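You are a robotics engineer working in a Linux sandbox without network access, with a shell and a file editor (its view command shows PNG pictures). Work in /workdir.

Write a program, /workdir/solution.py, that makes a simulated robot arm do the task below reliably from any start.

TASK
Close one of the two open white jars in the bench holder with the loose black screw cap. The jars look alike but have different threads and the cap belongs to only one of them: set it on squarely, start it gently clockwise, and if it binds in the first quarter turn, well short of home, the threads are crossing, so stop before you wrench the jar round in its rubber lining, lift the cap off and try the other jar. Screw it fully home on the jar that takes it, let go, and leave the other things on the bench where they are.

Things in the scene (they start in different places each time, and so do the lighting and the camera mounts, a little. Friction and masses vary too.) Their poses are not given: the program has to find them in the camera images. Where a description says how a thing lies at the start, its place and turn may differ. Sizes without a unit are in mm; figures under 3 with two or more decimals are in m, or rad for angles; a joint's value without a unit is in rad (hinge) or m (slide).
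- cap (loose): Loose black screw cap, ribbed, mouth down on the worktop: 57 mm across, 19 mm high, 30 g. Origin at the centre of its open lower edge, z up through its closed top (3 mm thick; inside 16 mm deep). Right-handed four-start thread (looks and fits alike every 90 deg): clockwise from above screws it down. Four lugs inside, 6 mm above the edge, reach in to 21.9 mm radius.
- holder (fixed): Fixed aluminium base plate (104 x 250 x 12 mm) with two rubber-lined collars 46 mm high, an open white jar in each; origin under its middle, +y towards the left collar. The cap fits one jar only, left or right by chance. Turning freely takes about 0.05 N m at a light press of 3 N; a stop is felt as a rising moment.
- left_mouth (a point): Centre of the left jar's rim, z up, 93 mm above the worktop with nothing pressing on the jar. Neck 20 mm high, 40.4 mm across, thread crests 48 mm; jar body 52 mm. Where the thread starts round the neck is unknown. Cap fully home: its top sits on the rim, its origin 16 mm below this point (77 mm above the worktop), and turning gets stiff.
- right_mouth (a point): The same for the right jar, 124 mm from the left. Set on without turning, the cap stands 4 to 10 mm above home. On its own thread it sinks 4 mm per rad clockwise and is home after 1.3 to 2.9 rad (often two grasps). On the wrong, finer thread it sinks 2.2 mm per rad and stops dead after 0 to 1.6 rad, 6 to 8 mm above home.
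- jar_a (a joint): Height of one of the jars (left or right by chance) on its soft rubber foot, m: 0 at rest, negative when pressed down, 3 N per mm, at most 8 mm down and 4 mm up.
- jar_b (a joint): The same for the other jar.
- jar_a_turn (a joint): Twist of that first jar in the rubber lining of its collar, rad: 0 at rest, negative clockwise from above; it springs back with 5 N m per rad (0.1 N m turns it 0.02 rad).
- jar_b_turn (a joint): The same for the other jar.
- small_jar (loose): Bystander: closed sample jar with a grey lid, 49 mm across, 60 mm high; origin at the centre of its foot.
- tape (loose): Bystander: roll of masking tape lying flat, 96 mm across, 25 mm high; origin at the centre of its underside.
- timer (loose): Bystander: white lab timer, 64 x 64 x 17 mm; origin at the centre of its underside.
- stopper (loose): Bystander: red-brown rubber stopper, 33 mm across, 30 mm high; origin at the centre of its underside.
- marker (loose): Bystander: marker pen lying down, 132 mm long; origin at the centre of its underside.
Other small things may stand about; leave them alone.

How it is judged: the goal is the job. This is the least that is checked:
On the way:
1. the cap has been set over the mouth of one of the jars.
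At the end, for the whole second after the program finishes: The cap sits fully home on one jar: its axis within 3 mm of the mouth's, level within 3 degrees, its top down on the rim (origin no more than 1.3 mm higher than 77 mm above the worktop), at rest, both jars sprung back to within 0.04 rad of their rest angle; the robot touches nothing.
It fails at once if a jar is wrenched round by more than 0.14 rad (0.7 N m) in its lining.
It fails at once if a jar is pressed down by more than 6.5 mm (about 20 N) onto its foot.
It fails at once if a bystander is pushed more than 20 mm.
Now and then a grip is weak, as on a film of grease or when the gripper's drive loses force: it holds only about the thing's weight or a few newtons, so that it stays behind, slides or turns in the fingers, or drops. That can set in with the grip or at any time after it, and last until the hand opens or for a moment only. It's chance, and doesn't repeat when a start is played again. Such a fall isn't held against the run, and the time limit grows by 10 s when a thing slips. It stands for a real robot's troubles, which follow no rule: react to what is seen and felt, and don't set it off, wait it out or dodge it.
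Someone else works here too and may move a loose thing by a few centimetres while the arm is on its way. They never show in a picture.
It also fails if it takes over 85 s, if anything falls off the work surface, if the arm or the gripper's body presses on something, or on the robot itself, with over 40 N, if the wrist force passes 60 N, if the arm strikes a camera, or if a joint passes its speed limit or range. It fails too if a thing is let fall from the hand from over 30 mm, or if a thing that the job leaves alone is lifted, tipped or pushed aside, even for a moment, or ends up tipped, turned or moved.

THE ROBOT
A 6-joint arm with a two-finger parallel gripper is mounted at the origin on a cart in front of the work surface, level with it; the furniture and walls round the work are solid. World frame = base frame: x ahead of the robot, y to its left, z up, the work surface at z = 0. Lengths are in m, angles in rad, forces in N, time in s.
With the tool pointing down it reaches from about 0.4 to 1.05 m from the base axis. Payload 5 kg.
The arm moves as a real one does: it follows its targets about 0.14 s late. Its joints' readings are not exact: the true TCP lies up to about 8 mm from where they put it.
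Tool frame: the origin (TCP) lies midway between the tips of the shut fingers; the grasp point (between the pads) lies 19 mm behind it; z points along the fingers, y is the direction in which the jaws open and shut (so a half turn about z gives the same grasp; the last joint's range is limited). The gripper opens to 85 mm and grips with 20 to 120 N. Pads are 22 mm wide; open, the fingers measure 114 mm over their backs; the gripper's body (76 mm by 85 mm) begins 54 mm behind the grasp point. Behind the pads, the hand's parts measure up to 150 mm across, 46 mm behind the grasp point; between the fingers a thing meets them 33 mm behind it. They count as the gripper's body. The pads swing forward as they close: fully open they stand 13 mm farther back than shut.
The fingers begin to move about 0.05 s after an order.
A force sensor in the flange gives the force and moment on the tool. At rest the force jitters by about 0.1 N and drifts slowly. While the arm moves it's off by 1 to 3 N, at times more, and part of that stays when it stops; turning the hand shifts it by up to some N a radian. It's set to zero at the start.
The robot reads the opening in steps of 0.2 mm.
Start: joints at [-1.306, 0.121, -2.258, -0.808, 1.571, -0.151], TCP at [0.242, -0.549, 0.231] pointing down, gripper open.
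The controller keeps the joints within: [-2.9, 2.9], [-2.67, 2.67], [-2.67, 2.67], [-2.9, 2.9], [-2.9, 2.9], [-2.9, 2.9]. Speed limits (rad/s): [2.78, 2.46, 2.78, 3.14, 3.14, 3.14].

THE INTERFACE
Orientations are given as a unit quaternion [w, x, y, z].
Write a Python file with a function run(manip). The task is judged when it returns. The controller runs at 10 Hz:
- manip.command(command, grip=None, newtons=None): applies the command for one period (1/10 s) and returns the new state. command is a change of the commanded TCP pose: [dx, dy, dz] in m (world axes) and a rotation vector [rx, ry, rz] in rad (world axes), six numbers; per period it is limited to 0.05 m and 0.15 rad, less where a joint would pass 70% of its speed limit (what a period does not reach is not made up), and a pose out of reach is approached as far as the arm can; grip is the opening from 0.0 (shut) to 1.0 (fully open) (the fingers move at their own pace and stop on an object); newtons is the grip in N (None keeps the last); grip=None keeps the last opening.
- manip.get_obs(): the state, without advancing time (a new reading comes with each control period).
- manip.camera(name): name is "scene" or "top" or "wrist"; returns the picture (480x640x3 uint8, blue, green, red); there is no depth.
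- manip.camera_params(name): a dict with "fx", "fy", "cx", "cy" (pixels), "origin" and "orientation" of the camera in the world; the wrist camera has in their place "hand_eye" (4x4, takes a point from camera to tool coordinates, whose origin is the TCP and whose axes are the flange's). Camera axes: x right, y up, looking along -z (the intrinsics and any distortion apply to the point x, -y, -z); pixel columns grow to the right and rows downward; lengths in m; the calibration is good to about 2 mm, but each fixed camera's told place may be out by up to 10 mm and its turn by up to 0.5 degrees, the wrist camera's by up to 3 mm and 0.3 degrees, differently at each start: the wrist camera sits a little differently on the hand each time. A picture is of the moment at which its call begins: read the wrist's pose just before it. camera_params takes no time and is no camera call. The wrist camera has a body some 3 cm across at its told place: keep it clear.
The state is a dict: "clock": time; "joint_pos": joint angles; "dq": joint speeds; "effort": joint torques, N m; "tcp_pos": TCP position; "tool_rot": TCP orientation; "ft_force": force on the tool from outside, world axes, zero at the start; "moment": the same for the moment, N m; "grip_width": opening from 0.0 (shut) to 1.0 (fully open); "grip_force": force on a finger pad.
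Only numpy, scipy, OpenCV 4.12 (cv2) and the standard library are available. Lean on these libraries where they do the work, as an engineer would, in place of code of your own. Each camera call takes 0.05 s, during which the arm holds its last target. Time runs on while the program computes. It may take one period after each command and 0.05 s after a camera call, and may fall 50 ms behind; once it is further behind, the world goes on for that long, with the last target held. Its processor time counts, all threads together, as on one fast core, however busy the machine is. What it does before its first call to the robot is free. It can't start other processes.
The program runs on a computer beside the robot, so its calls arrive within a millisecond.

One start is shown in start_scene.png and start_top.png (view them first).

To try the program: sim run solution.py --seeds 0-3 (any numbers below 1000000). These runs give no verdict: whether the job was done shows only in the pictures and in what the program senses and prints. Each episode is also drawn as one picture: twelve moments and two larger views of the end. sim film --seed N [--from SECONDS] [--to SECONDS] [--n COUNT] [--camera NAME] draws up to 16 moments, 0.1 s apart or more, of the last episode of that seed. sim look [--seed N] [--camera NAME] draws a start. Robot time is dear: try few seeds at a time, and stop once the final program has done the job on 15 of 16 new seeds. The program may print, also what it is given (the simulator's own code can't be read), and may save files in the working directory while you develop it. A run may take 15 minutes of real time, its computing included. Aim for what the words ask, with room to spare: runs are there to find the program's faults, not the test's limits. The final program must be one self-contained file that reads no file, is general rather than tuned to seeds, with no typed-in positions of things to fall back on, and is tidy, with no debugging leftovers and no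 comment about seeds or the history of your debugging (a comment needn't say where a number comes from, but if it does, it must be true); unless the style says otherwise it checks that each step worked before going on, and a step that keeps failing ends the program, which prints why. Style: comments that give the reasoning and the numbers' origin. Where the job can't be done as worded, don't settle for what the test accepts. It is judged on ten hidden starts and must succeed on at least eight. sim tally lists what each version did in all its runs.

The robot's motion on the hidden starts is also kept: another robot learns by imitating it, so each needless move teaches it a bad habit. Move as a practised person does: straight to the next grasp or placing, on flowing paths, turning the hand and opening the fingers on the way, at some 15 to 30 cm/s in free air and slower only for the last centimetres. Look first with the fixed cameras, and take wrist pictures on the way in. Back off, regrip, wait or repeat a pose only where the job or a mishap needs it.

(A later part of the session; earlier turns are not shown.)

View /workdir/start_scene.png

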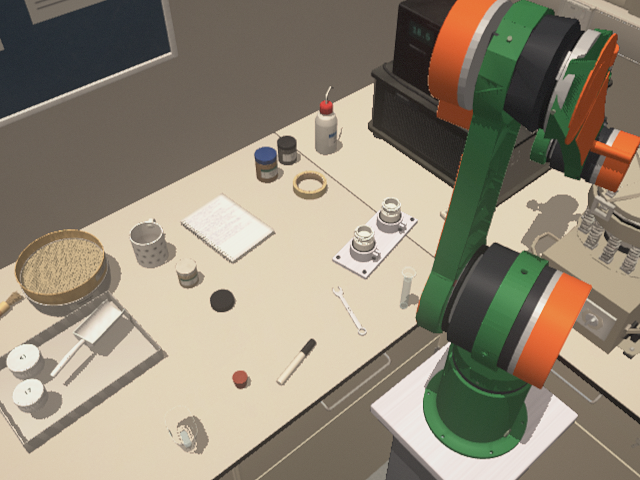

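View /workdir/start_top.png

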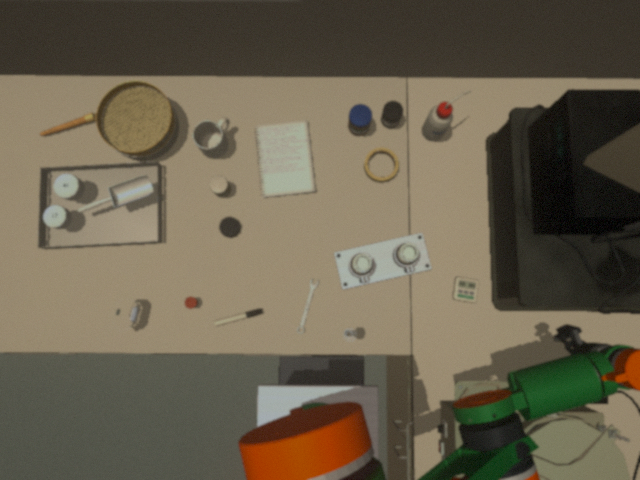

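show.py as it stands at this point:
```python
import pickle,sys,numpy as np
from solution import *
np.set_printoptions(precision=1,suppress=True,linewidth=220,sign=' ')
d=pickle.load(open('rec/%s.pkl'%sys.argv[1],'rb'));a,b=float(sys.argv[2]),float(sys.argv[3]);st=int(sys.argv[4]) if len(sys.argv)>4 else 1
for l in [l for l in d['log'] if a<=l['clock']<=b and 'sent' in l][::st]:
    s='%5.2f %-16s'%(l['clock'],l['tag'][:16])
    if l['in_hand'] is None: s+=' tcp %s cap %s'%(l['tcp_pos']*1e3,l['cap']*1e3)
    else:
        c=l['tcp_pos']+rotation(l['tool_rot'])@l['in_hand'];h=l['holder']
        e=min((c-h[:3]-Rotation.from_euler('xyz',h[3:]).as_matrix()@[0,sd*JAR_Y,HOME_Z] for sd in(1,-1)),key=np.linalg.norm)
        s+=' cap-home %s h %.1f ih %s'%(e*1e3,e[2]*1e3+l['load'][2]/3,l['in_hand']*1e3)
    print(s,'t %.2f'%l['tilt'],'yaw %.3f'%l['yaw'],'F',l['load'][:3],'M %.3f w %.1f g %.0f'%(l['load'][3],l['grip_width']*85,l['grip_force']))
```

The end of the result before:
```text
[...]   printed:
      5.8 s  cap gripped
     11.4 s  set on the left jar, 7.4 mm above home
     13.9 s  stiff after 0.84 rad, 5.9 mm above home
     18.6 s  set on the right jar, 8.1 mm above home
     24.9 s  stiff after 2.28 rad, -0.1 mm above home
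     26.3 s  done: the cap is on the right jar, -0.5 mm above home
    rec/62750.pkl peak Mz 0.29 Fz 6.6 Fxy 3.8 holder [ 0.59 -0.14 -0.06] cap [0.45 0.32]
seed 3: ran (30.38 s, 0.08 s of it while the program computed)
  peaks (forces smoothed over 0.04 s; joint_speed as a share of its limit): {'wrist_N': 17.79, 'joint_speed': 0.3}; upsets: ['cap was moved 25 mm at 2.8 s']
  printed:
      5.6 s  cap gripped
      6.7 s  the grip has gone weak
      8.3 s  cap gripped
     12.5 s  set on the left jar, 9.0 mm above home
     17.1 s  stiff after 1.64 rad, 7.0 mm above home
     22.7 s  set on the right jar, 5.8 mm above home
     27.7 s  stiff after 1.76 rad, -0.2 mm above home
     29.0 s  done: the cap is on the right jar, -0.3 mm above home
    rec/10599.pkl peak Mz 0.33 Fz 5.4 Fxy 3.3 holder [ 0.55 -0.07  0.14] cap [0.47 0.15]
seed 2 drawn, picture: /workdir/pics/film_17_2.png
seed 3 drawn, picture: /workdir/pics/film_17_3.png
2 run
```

```bash
cd /workdir; python3 show.py 62750 3.3 19.3 2|cut -c1-150; echo; python3 show.py 10599 5.4 8.6 1|cut -c1-150
```

View /workdir/pics/film_17_3.png

```text
 3.30 reach_for_cap<ru tcp [ 461.4  119.4  208.5] cap [ 450.  318.    0.] t 0.00 yaw 0.923 F [-1.7  0.8  0.6] M -0.003 w 84.9 g 0
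 3.55 pick<run         tcp [ 456.7  184.6  192.8] cap [439.7 316.   -3. ] t 0.00 yaw 1.076 F [-2.2  2.3  0.5] M 0.001 w 84.9 g 0
 3.85 pick<run         tcp [ 451.6  252.9  175.7] cap [440.3 315.1  -1.4] t 0.00 yaw 1.280 F [-2.3  3.3  1.9] M 0.023 w 84.9 g 0
 4.15 pick<run         tcp [ 444.2  300.9  142.8] cap [457.  304.9  -2.8] t 0.00 yaw 1.439 F [-2.6  1.7 -0.4] M 0.007 w 84.9 g 0
 4.45 pick<run         tcp [ 443.4  312.8   94.5] cap [456.9 304.   -3.1] t 0.00 yaw 1.501 F [-3.5  2.5 -0.4] M 0.034 w 73.1 g 0
 4.75 pick<run         tcp [ 449.5  308.4   51.5] cap [457.  303.6  -3.7] t 0.00 yaw 1.504 F [-2.7  1.3  0.7] M 0.022 w 71.9 g 0
 5.05 pick<run         tcp [ 454.4  305.3   20.9] cap [456.9 303.4  -3.5] t 0.00 yaw 1.504 F [-3.5  2.4 -2.2] M 0.037 w 71.9 g 0
 5.25 pick<run         tcp [ 456.3  305.1    8.2] cap [456.9 303.4  -3.5] t 0.00 yaw 1.502 F [-2.7  2.6  0.4] M 0.028 w 71.9 g 0
 5.45 close<pick       tcp [456.1 303.9  -2.4] cap [456.9 303.4  -3.5] t 0.00 yaw 1.501 F [-3.2  2.3 -0.3] M 0.033 w 71.9 g 0
 5.65 close<pick       tcp [457.  304.1  -2. ] cap [456.9 303.4  -3.5] t 0.00 yaw 1.500 F [-4.5  2.1  1.7] M 0.027 w 55.4 g 42
 5.90 carry<close_a_ja cap-home [-139.9  381.   -74.4] h -74.4 ih [-0.5  0.1  0.7] t 0.01 yaw 1.500 F [-3.2  2.1  0.3] M 0.029 w 55.4 g 42
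 6.10 carry<close_a_ja cap-home [-140.2  380.8  -70.8] h -71.3 ih [-0.5  0.1  0.7] t 0.01 yaw 1.500 F [-3.   2.8 -1.4] M 0.027 w 55.4 g 42
 6.35 carry<close_a_ja cap-home [-140.6  380.6  -41.9] h -42.3 ih [-0.5  0.1  0.6] t 0.01 yaw 1.500 F [-1.7  1.4 -1.3] M 0.013 w 55.4 g 42
 6.65 carry<close_a_ja cap-home [-138.1  377.5    3.2] h 2.9 ih [-0.5  0.1  0.7] t 0.01 yaw 1.501 F [-3.9  1.6 -0.9] M 0.025 w 55.4 g 42
 6.95 carry<close_a_ja cap-home [-125.   348.    38.4] h 38.6 ih [-0.6  0.1  0.7] t 0.01 yaw 1.501 F [-4.   3.1  0.5] M 0.025 w 55.4 g 42
 7.25 carry<close_a_ja cap-home [-104.7  284.8   37.1] h 36.8 ih [-0.5  0.1  0.7] t 0.01 yaw 1.499 F [-3.6  3.2 -0.7] M 0.033 w 55.4 g 42
 7.55 carry<close_a_ja cap-home [-78.2 208.4  36.8] h 36.5 ih [-0.5  0.1  0.7] t 0.01 yaw 1.498 F [-2.6  3.1 -0.8] M 0.031 w 55.4 g 42
 7.85 carry<close_a_ja cap-home [-50.  132.6  36.9] h 37.1 ih [-0.5  0.1  0.7] t 0.01 yaw 1.497 F [-4.1  3.   0.4] M 0.027 w 55.4 g 42
 8.15 carry<close_a_ja cap-home [-23.2  60.1  37. ] h 37.6 ih [-0.5  0.1  0.7] t 0.01 yaw 1.497 F [-1.7  1.9  1.9] M 0.025 w 55.4 g 42
 8.45 carry<close_a_ja cap-home [-4.4 15.5 31.8] h 31.7 ih [-0.5  0.1  0.7] t 0.01 yaw 1.498 F [-2.1  2.4 -0.3] M 0.032 w 55.4 g 42
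 8.75 carry<close_a_ja cap-home [  0.    1.3  23.9] h 23.7 ih [-0.5  0.   0.7] t 0.02 yaw 1.500 F [-2.8  2.  -0.5] M 0.026 w 55.4 g 42
 9.00 set_on<close_a_j cap-home [  0.2   0.7  19.8] h 19.8 ih [-0.5  0.1  0.6] t 0.02 yaw 1.501 F [-0.   0.1 -0.2] M 0.003 w 55.4 g 42
 9.20 set_on<close_a_j cap-home [ 0.2 -0.4 17.4] h 17.2 ih [-0.5  0.1  0.6] t 0.02 yaw 1.500 F [-0.1 -0.2 -0.7] M -0.002 w 55.4 g 42
 9.45 set_on<close_a_j cap-home [ 0.1 -0.7 15.2] h 15.2 ih [-0.5  0.1  0.7] t 0.01 yaw 1.500 F [-0.2 -0.3 -0.1] M -0.008 w 55.4 g 42
 9.65 set_on<close_a_j cap-home [ 0.  -0.7 15. ] h 15.0 ih [-0.5  0.1  0.7] t 0.01 yaw 1.500 F [-0.3 -0.6  0.2] M -0.005 w 55.4 g 42
 9.90 set_on<close_a_j cap-home [ 0.1 -0.5 15. ] h 14.9 ih [-0.5  0.1  0.7] t 0.01 yaw 1.500 F [-0.3 -0.5 -0.1] M -0.010 w 55.4 g 42
10.10 set_on<close_a_j cap-home [ 0.6 -0.  15.4] h 15.2 ih [-0.5  0.1  0.7] t 0.01 yaw 1.500 F [-0.  -0.4 -0.6] M 0.001 w 55.4 g 42
10.35 set_on<close_a_j cap-home [  0.1   0.3  13.1] h 12.8 ih [-0.5  0.1  0.7] t 0.01 yaw 1.500 F [-0.1 -0.3 -0.8] M -0.013 w 55.4 g 42
10.55 set_on<close_a_j cap-home [  0.5   0.2  13.3] h 13.1 ih [-0.5  0.1  0.7] t 0.01 yaw 1.500 F [-0.  -0.3 -0.6] M -0.006 w 55.4 g 42
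10.80 set_on<close_a_j cap-home [-0.4  0.5 10.1] h 10.3 ih [-0.5  0.1  0.6] t 0.02 yaw 1.500 F [ 0.5 -2.4  0.7] M 0.005 w 55.4 g 42
11.00 set_on<close_a_j cap-home [-0.5  0.5  8.6] h 8.8 ih [-0.5  0.1  0.6] t 0.02 yaw 1.500 F [ 1.  -3.1  0.5] M -0.016 w 55.4 g 42
11.25 follow<set_on    cap-home [-1.1  0.2  5.9] h 7.5 ih [-0.5  0.1  0.6] t 0.02 yaw 1.500 F [ 2.6 -1.7  4.9] M 0.000 w 55.4 g 43
11.45 follow<screw     cap-home [-0.9  0.1  5.3] h 7.4 ih [-0.5  0.1  0.6] t 0.02 yaw 1.500 F [ 2.3 -1.6  6.5] M -0.001 w 55.4 g 43
11.65 follow<screw     cap-home [-0.9  0.1  5.8] h 7.2 ih [-0.5  0.1  0.6] t 0.02 yaw 1.470 F [ 2.2 -1.5  4.4] M 0.043 w 55.4 g 43
11.85 follow<screw     cap-home [-0.9  0.1  6. ] h 7.3 ih [-0.5  0.1  0.6] t 0.02 yaw 1.394 F [ 2.  -1.6  3.8] M 0.036 w 55.4 g 43
12.10 follow<screw     cap-home [-1.1  0.   5.8] h 6.7 ih [-0.5  0.1  0.7] t 0.02 yaw 1.306 F [ 1.7 -1.3  2.6] M 0.038 w 55.4 g 43
12.30 follow<screw     cap-home [-0.8 -0.   6. ] h 6.8 ih [-0.5  0.1  0.7] t 0.02 yaw 1.233 F [ 1.6 -0.9  2.6] M 0.026 w 55.4 g 43
12.55 follow<screw     cap-home [-0.8 -0.   5.9] h 6.3 ih [-0.5  0.1  0.7] t 0.02 yaw 1.153 F [ 1.6 -1.4  1.2] M 0.017 w 55.4 g 43
12.75 follow<screw     cap-home [-0.7 -0.1  6. ] h 6.4 ih [-0.5  0.1  0.7] t 0.02 yaw 1.071 F [ 0.8  0.3  1.2] M 0.012 w 55.4 g 43
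12.95 follow<screw     cap-home [-0.7 -0.1  5.7] h 6.2 ih [-0.5  0.1  0.7] t 0.02 yaw 0.993 F [ 0.8 -0.4  1.4] M 0.015 w 55.4 g 43
13.20 follow<screw     cap-home [-0.6 -0.   5.6] h 5.9 ih [-0.4  0.1  0.6] t 0.01 yaw 0.905 F [-0.1  0.1  1. ] M -0.001 w 55.4 g 43
13.40 follow<screw     cap-home [-0.4 -0.1  5.3] h 5.9 ih [-0.4  0.1  0.6] t 0.01 yaw 0.832 F [ 0.3 -0.1  1.8] M 0.006 w 55.4 g 43
13.60 follow<screw     cap-home [-0.4 -0.2  5.1] h 5.7 ih [-0.4  0.1  0.6] t 0.01 yaw 0.753 F [-0.4 -2.3  1.7] M 0.121 w 55.4 g 43
13.85 follow<unscrew   cap-home [-0.5 -0.3  5.1] h 5.9 ih [-0.5  0.1  0.7] t 0.02 yaw 0.683 F [-0.9 -2.8  2.2] M 0.287 w 55.4 g 43
14.05 follow<unscrew   cap-home [-0.3 -0.3  5.3] h 6.1 ih [-0.5  0.1  0.7] t 0.02 yaw 0.785 F [-0.4 -0.8  2.3] M -0.002 w 55.4 g 43
14.30 follow<unscrew   cap-home [ 0.1 -0.5  6.9] h 6.7 ih [-0.5  0.1  0.8] t 0.01 yaw 0.939 F [ 0.   0.3 -0.5] M -0.001 w 55.4 g 42
14.50 follow<unscrew   cap-home [ 0.2 -0.5  7.4] h 7.2 ih [-0.5  0.1  0.8] t 0.01 yaw 1.103 F [ 0.1 -0.2 -0.7] M -0.000 w 55.4 g 42
14.75 follow<unscrew   cap-home [ 0.5 -0.5  9.3] h 9.2 ih [-0.5  0.1  0.6] t 0.02 yaw 1.259 F [ 0.4 -0.1 -0.3] M -0.006 w 55.4 g 42
14.95 follow<unscrew   cap-home [ 0.9 -0.6 11.4] h 11.2 ih [-0.5  0.1  0.6] t 0.02 yaw 1.423 F [-0.6 -0.5 -0.6] M 0.006 w 55.4 g 42
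15.20 carry<close_a_ja cap-home [ 1.  -0.6 14.3] h 14.2 ih [-0.5  0.1  0.6] t 0.01 yaw 1.543 F [-0.5  0.1 -0.2] M -0.005 w 55.4 g 42
15.40 carry<close_a_ja cap-home [ 0.1 -0.4 15.8] h 15.7 ih [-0.5  0.1  0.6] t 0.01 yaw 1.562 F [ 0.4 -0.  -0.1] M -0.000 w 55.4 g 42
15.60 carry<close_a_ja cap-home [-0.2 -0.6 21.2] h 21.1 ih [-0.5  0.1  0.6] t 0.01 yaw 1.563 F [-0.6  0.2 -0.2] M 0.002 w 55.4 g 42
15.90 carry<close_a_ja cap-home [ -2.3 -17.8  29. ] h 29.2 ih [-0.5  0.1  0.7] t 0.02 yaw 1.563 F [-0.2  1.8  0.5] M 0.011 w 55.4 g 42
16.20 carry<close_a_ja cap-home [  4.   58.   37.9] h 37.6 ih [-0.5  0.1  0.8] t 0.01 yaw 1.561 F [-0.5 -0.3 -1. ] M -0.007 w 55.4 g 42
16.50 carry<close_a_ja cap-home [  0.6  13.6  33.4] h 33.2 ih [-0.5  0.1  0.7] t 0.02 yaw 1.560 F [ 0.1 -0.1 -0.7] M 0.010 w 55.4 g 42
16.80 carry<close_a_ja cap-home [-0.6 -0.  25.2] h 25.1 ih [-0.5  0.1  0.8] t 0.02 yaw 1.563 F [-0.5 -0.9 -0.2] M -0.005 w 55.4 g 42
17.05 set_on<close_a_j cap-home [-0.4 -0.2 20.4] h 20.3 ih [-0.5  0.   0.8] t 0.01 yaw 1.564 F [ 0.2 -0.1 -0.5] M -0.006 w 55.4 g 42
17.25 set_on<close_a_j cap-home [-0.2 -0.3 17.8] h 17.6 ih [-0.5  0.   0.8] t 0.01 yaw 1.564 F [ 0.2 -0.  -0.6] M -0.002 w 55.4 g 42
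17.50 set_on<close_a_j cap-home [ 0.  -0.5 15.6] h 15.3 ih [-0.6  0.1  0.8] t 0.01 yaw 1.564 F [ 0.5 -0.3 -1. ] M -0.002 w 55.4 g 42
17.70 set_on<close_a_j cap-home [ 0.  -0.6 14.1] h 13.9 ih [-0.6  0.1  0.8] t 0.01 yaw 1.564 F [ 0.4 -0.4 -0.6] M -0.005 w 55.4 g 42
17.95 set_on<close_a_j cap-home [-0.3 -0.3 11.4] h 11.3 ih [-0.5  0.1  0.7] t 0.02 yaw 1.563 F [-0.1 -0.3 -0.4] M -0.015 w 55.4 g 42
18.15 set_on<close_a_j cap-home [-0.1 -0.4 10.2] h 10.1 ih [-0.5  0.1  0.7] t 0.02 yaw 1.562 F [ 0.4 -0.1 -0.1] M 0.002 w 55.4 g 42
18.40 follow<set_on    cap-home [-0.   0.1  7.5] h 8.4 ih [-0.5  0.1  0.8] t 0.02 yaw 1.563 F [ 0.5 -0.   2.7] M 0.007 w 55.4 g 43
18.60 follow<screw     cap-home [ 0.1  0.1  6.9] h 8.1 ih [-0.5  0.1  0.8] t 0.02 yaw 1.563 F [ 0.  -0.1  3.7] M -0.003 w 55.4 g 43
18.80 follow<screw     cap-home [ 0.1  0.2  7.1] h 8.2 ih [-0.5  0.1  0.8] t 0.02 yaw 1.530 F [ 0.5  0.8  3.4] M 0.020 w 55.4 g 43
19.00 follow<screw     cap-home [ 0.1  0.2  7.4] h 7.6 ih [-0.5  0.1  0.8] t 0.02 yaw 1.454 F [ 0.   0.4  0.5] M 0.016 w 55.4 g 43
19.25 follow<screw     cap-home [ 0.1  0.2  7.4] h 7.7 ih [-0.5  0.   0.7] t 0.01 yaw 1.367 F [ 0.  -0.2  0.8] M 0.010 w 55.4 g 42

 5.45 close<pick       tcp [458.8 179.4  -0.3] cap [457.7 179.5  -2.3] t 0.00 yaw 0.900 F [-8.  -1.9 19.3] M 0.012 w 55.7 g 38
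 5.60 carry<close_a_ja cap-home [-77.7 186.5 -76. ] h -71.7 ih [-0.4 -0.   1.8] t 0.01 yaw 0.900 F [-4.8 -1.4 12.8] M 0.015 w 55.7 g 41
 5.70 carry<close_a_ja cap-home [-78.  186.5 -76.3] h -76.6 ih [-0.4 -0.   1.8] t 0.01 yaw 0.900 F [-2.5 -0.5 -0.9] M 0.004 w 56.1 g 23
 5.80 carry<close_a_ja cap-home [-78.4 186.4 -76.4] h -76.9 ih [-0.4 -0.   1.8] t 0.01 yaw 0.900 F [-2.1 -1.1 -1.5] M 0.007 w 56.4 g 19
 5.90 carry<close_a_ja cap-home [-79.2 186.2 -73.5] h -74.3 ih [-0.4 -0.   1.8] t 0.01 yaw 0.900 F [-3.6 -0.5 -2.3] M 0.006 w 56.4 g 18
 6.00 carry<close_a_ja cap-home [-79.1 186.3 -66. ] h -66.7 ih [-0.4 -0.   1.8] t 0.01 yaw 0.900 F [-4.1 -0.8 -2.1] M 0.010 w 56.4 g 18
 6.10 carry<close_a_ja cap-home [-76.6 186.7 -57.9] h -58.1 ih [-0.4 -0.   1.8] t 0.01 yaw 0.900 F [-2.5 -1.3 -0.6] M 0.009 w 56.4 g 18
 6.20 carry<close_a_ja cap-home [-75.9 186.8 -56.8] h -56.8 ih [-0.4 -0.   1.8] t 0.01 yaw 0.900 F [-2.8 -1.6 -0.2] M 0.005 w 56.4 g 18
 6.30 carry<close_a_ja cap-home [-78.1 186.3 -62. ] h -62.1 ih [-0.4 -0.   1.8] t 0.01 yaw 0.899 F [-2.7 -1.2 -0.3] M -0.001 w 56.4 g 18
 6.40 carry<close_a_ja cap-home [-79.8 185.9 -68.1] h -68.7 ih [-0.4 -0.   1.8] t 0.01 yaw 0.900 F [-2.6 -0.3 -1.8] M 0.009 w 56.4 g 18
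 6.50 carry<close_a_ja cap-home [-80.  185.7 -72. ] h -72.3 ih [-0.4 -0.   1.8] t 0.01 yaw 0.900 F [-3.1 -0.9 -0.8] M 0.005 w 56.4 g 18
 6.60 carry<close_a_ja cap-home [-79.1 185.9 -73.6] h -73.5 ih [-0.4 -0.   1.8] t 0.01 yaw 0.900 F [-2.7 -0.6  0.2] M 0.013 w 56.4 g 18
 6.70 release<regrip   cap-home [-78.2 186.  -74.4] h -74.5 ih [-0.4 -0.   1.8] t 0.01 yaw 0.900 F [-3.1 -0.5 -0.2] M 0.009 w 56.4 g 18
 6.80 release<regrip   cap-home [-77.9 186.1 -74.8] h -74.8 ih [-0.4 -0.   1.8] t 0.01 yaw 0.900 F [-3.1 -1.1  0. ] M 0.014 w 62.3 g 0
 6.90 release<regrip   cap-home [-77.8 186.1 -74.7] h -74.7 ih [-0.4 -0.   1.8] t 0.01 yaw 0.900 F [-3.1 -0.9 -0.2] M 0.014 w 71.9 g 0
 7.00 regrip<run       cap-home [-77.8 186.1 -74.6] h -74.6 ih [-0.4 -0.   1.8] t 0.01 yaw 0.900 F [-3.1 -1.   0. ] M 0.012 w 71.9 g 0
 7.15 regrip<run       cap-home [-77.6 186.1 -74.4] h -74.4 ih [-0.4 -0.   1.8] t 0.01 yaw 0.900 F [-3.3 -1.  -0. ] M 0.011 w 71.9 g 0
 7.25 regrip<run       cap-home [-77.6 186.1 -74.3] h -74.4 ih [-0.4 -0.   1.8] t 0.01 yaw 0.900 F [-2.9 -1.2 -0.2] M 0.012 w 71.9 g 0
 7.35 regrip<run       cap-home [-77.5 186.2 -74.2] h -74.3 ih [-0.4 -0.   1.8] t 0.01 yaw 0.900 F [-3.5 -1.2 -0.4] M 0.014 w 71.9 g 0
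 7.45 regrip<run       cap-home [-77.3 186.1 -74. ] h -74.1 ih [-0.4 -0.   1.8] t 0.01 yaw 0.900 F [-3.4 -1.1 -0.2] M 0.018 w 71.9 g 0
 7.55 regrip<run       cap-home [-77.4 186.  -74.5] h -74.8 ih [-0.4 -0.   1.8] t 0.01 yaw 0.900 F [-3.  -1.3 -0.8] M 0.015 w 71.9 g 0
 7.65 regrip<run       cap-home [-77.7 185.8 -75.4] h -75.5 ih [-0.4 -0.   1.8] t 0.01 yaw 0.900 F [-2.8 -1.5 -0.3] M 0.006 w 71.9 g 0
 7.75 regrip<run       cap-home [-77.9 185.7 -76.1] h -76.3 ih [-0.4 -0.   1.8] t 0.01 yaw 0.900 F [-2.8 -1.1 -0.4] M 0.007 w 71.9 g 0
 7.85 regrip<run       cap-home [-78.  185.5 -76.6] h -76.7 ih [-0.4 -0.   1.8] t 0.01 yaw 0.900 F [-2.8 -1.2 -0.5] M 0.011 w 71.9 g 0
 7.95 close<regrip     cap-home [-78.  185.4 -76.9] h -77.0 ih [-0.4 -0.   1.8] t 0.01 yaw 0.900 F [-2.8 -1.  -0.4] M 0.008 w 71.9 g 0
 8.05 close<regrip     cap-home [-78.1 185.4 -77.2] h -77.3 ih [-0.4 -0.   1.8] t 0.01 yaw 0.900 F [-2.6 -1.1 -0.4] M 0.008 w 66.3 g 0
 8.15 close<regrip     cap-home [-77.8 185.4 -76.9] h -71.0 ih [-0.4 -0.   1.8] t 0.01 yaw 0.900 F [-8.1 -2.2 17.7] M 0.014 w 55.7 g 38
 8.30 carry<close_a_ja cap-home [-77.2 185.9 -75.9] h -73.8 ih [ 0.3  0.   0.9] t 0.02 yaw 0.900 F [-4.4 -1.5  6.5] M 0.013 w 55.7 g 41
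 8.40 carry<close_a_ja cap-home [-77.2 185.9 -75.9] h -73.5 ih [ 0.3  0.   0.9] t 0.02 yaw 0.900 F [-4.  -1.6  7.3] M 0.006 w 55.7 g 41
 8.50 carry<close_a_ja cap-home [-77.3 185.9 -75.6] h -76.2 ih [ 0.3  0.   0.9] t 0.02 yaw 0.900 F [-2.9 -1.3 -1.7] M 0.004 w 55.4 g 42
 8.60 carry<close_a_ja cap-home [-78.  185.8 -72.6] h -73.3 ih [ 0.3  0.   0.9] t 0.02 yaw 0.900 F [-2.3 -0.6 -2. ] M 0.002 w 55.4 g 42
```

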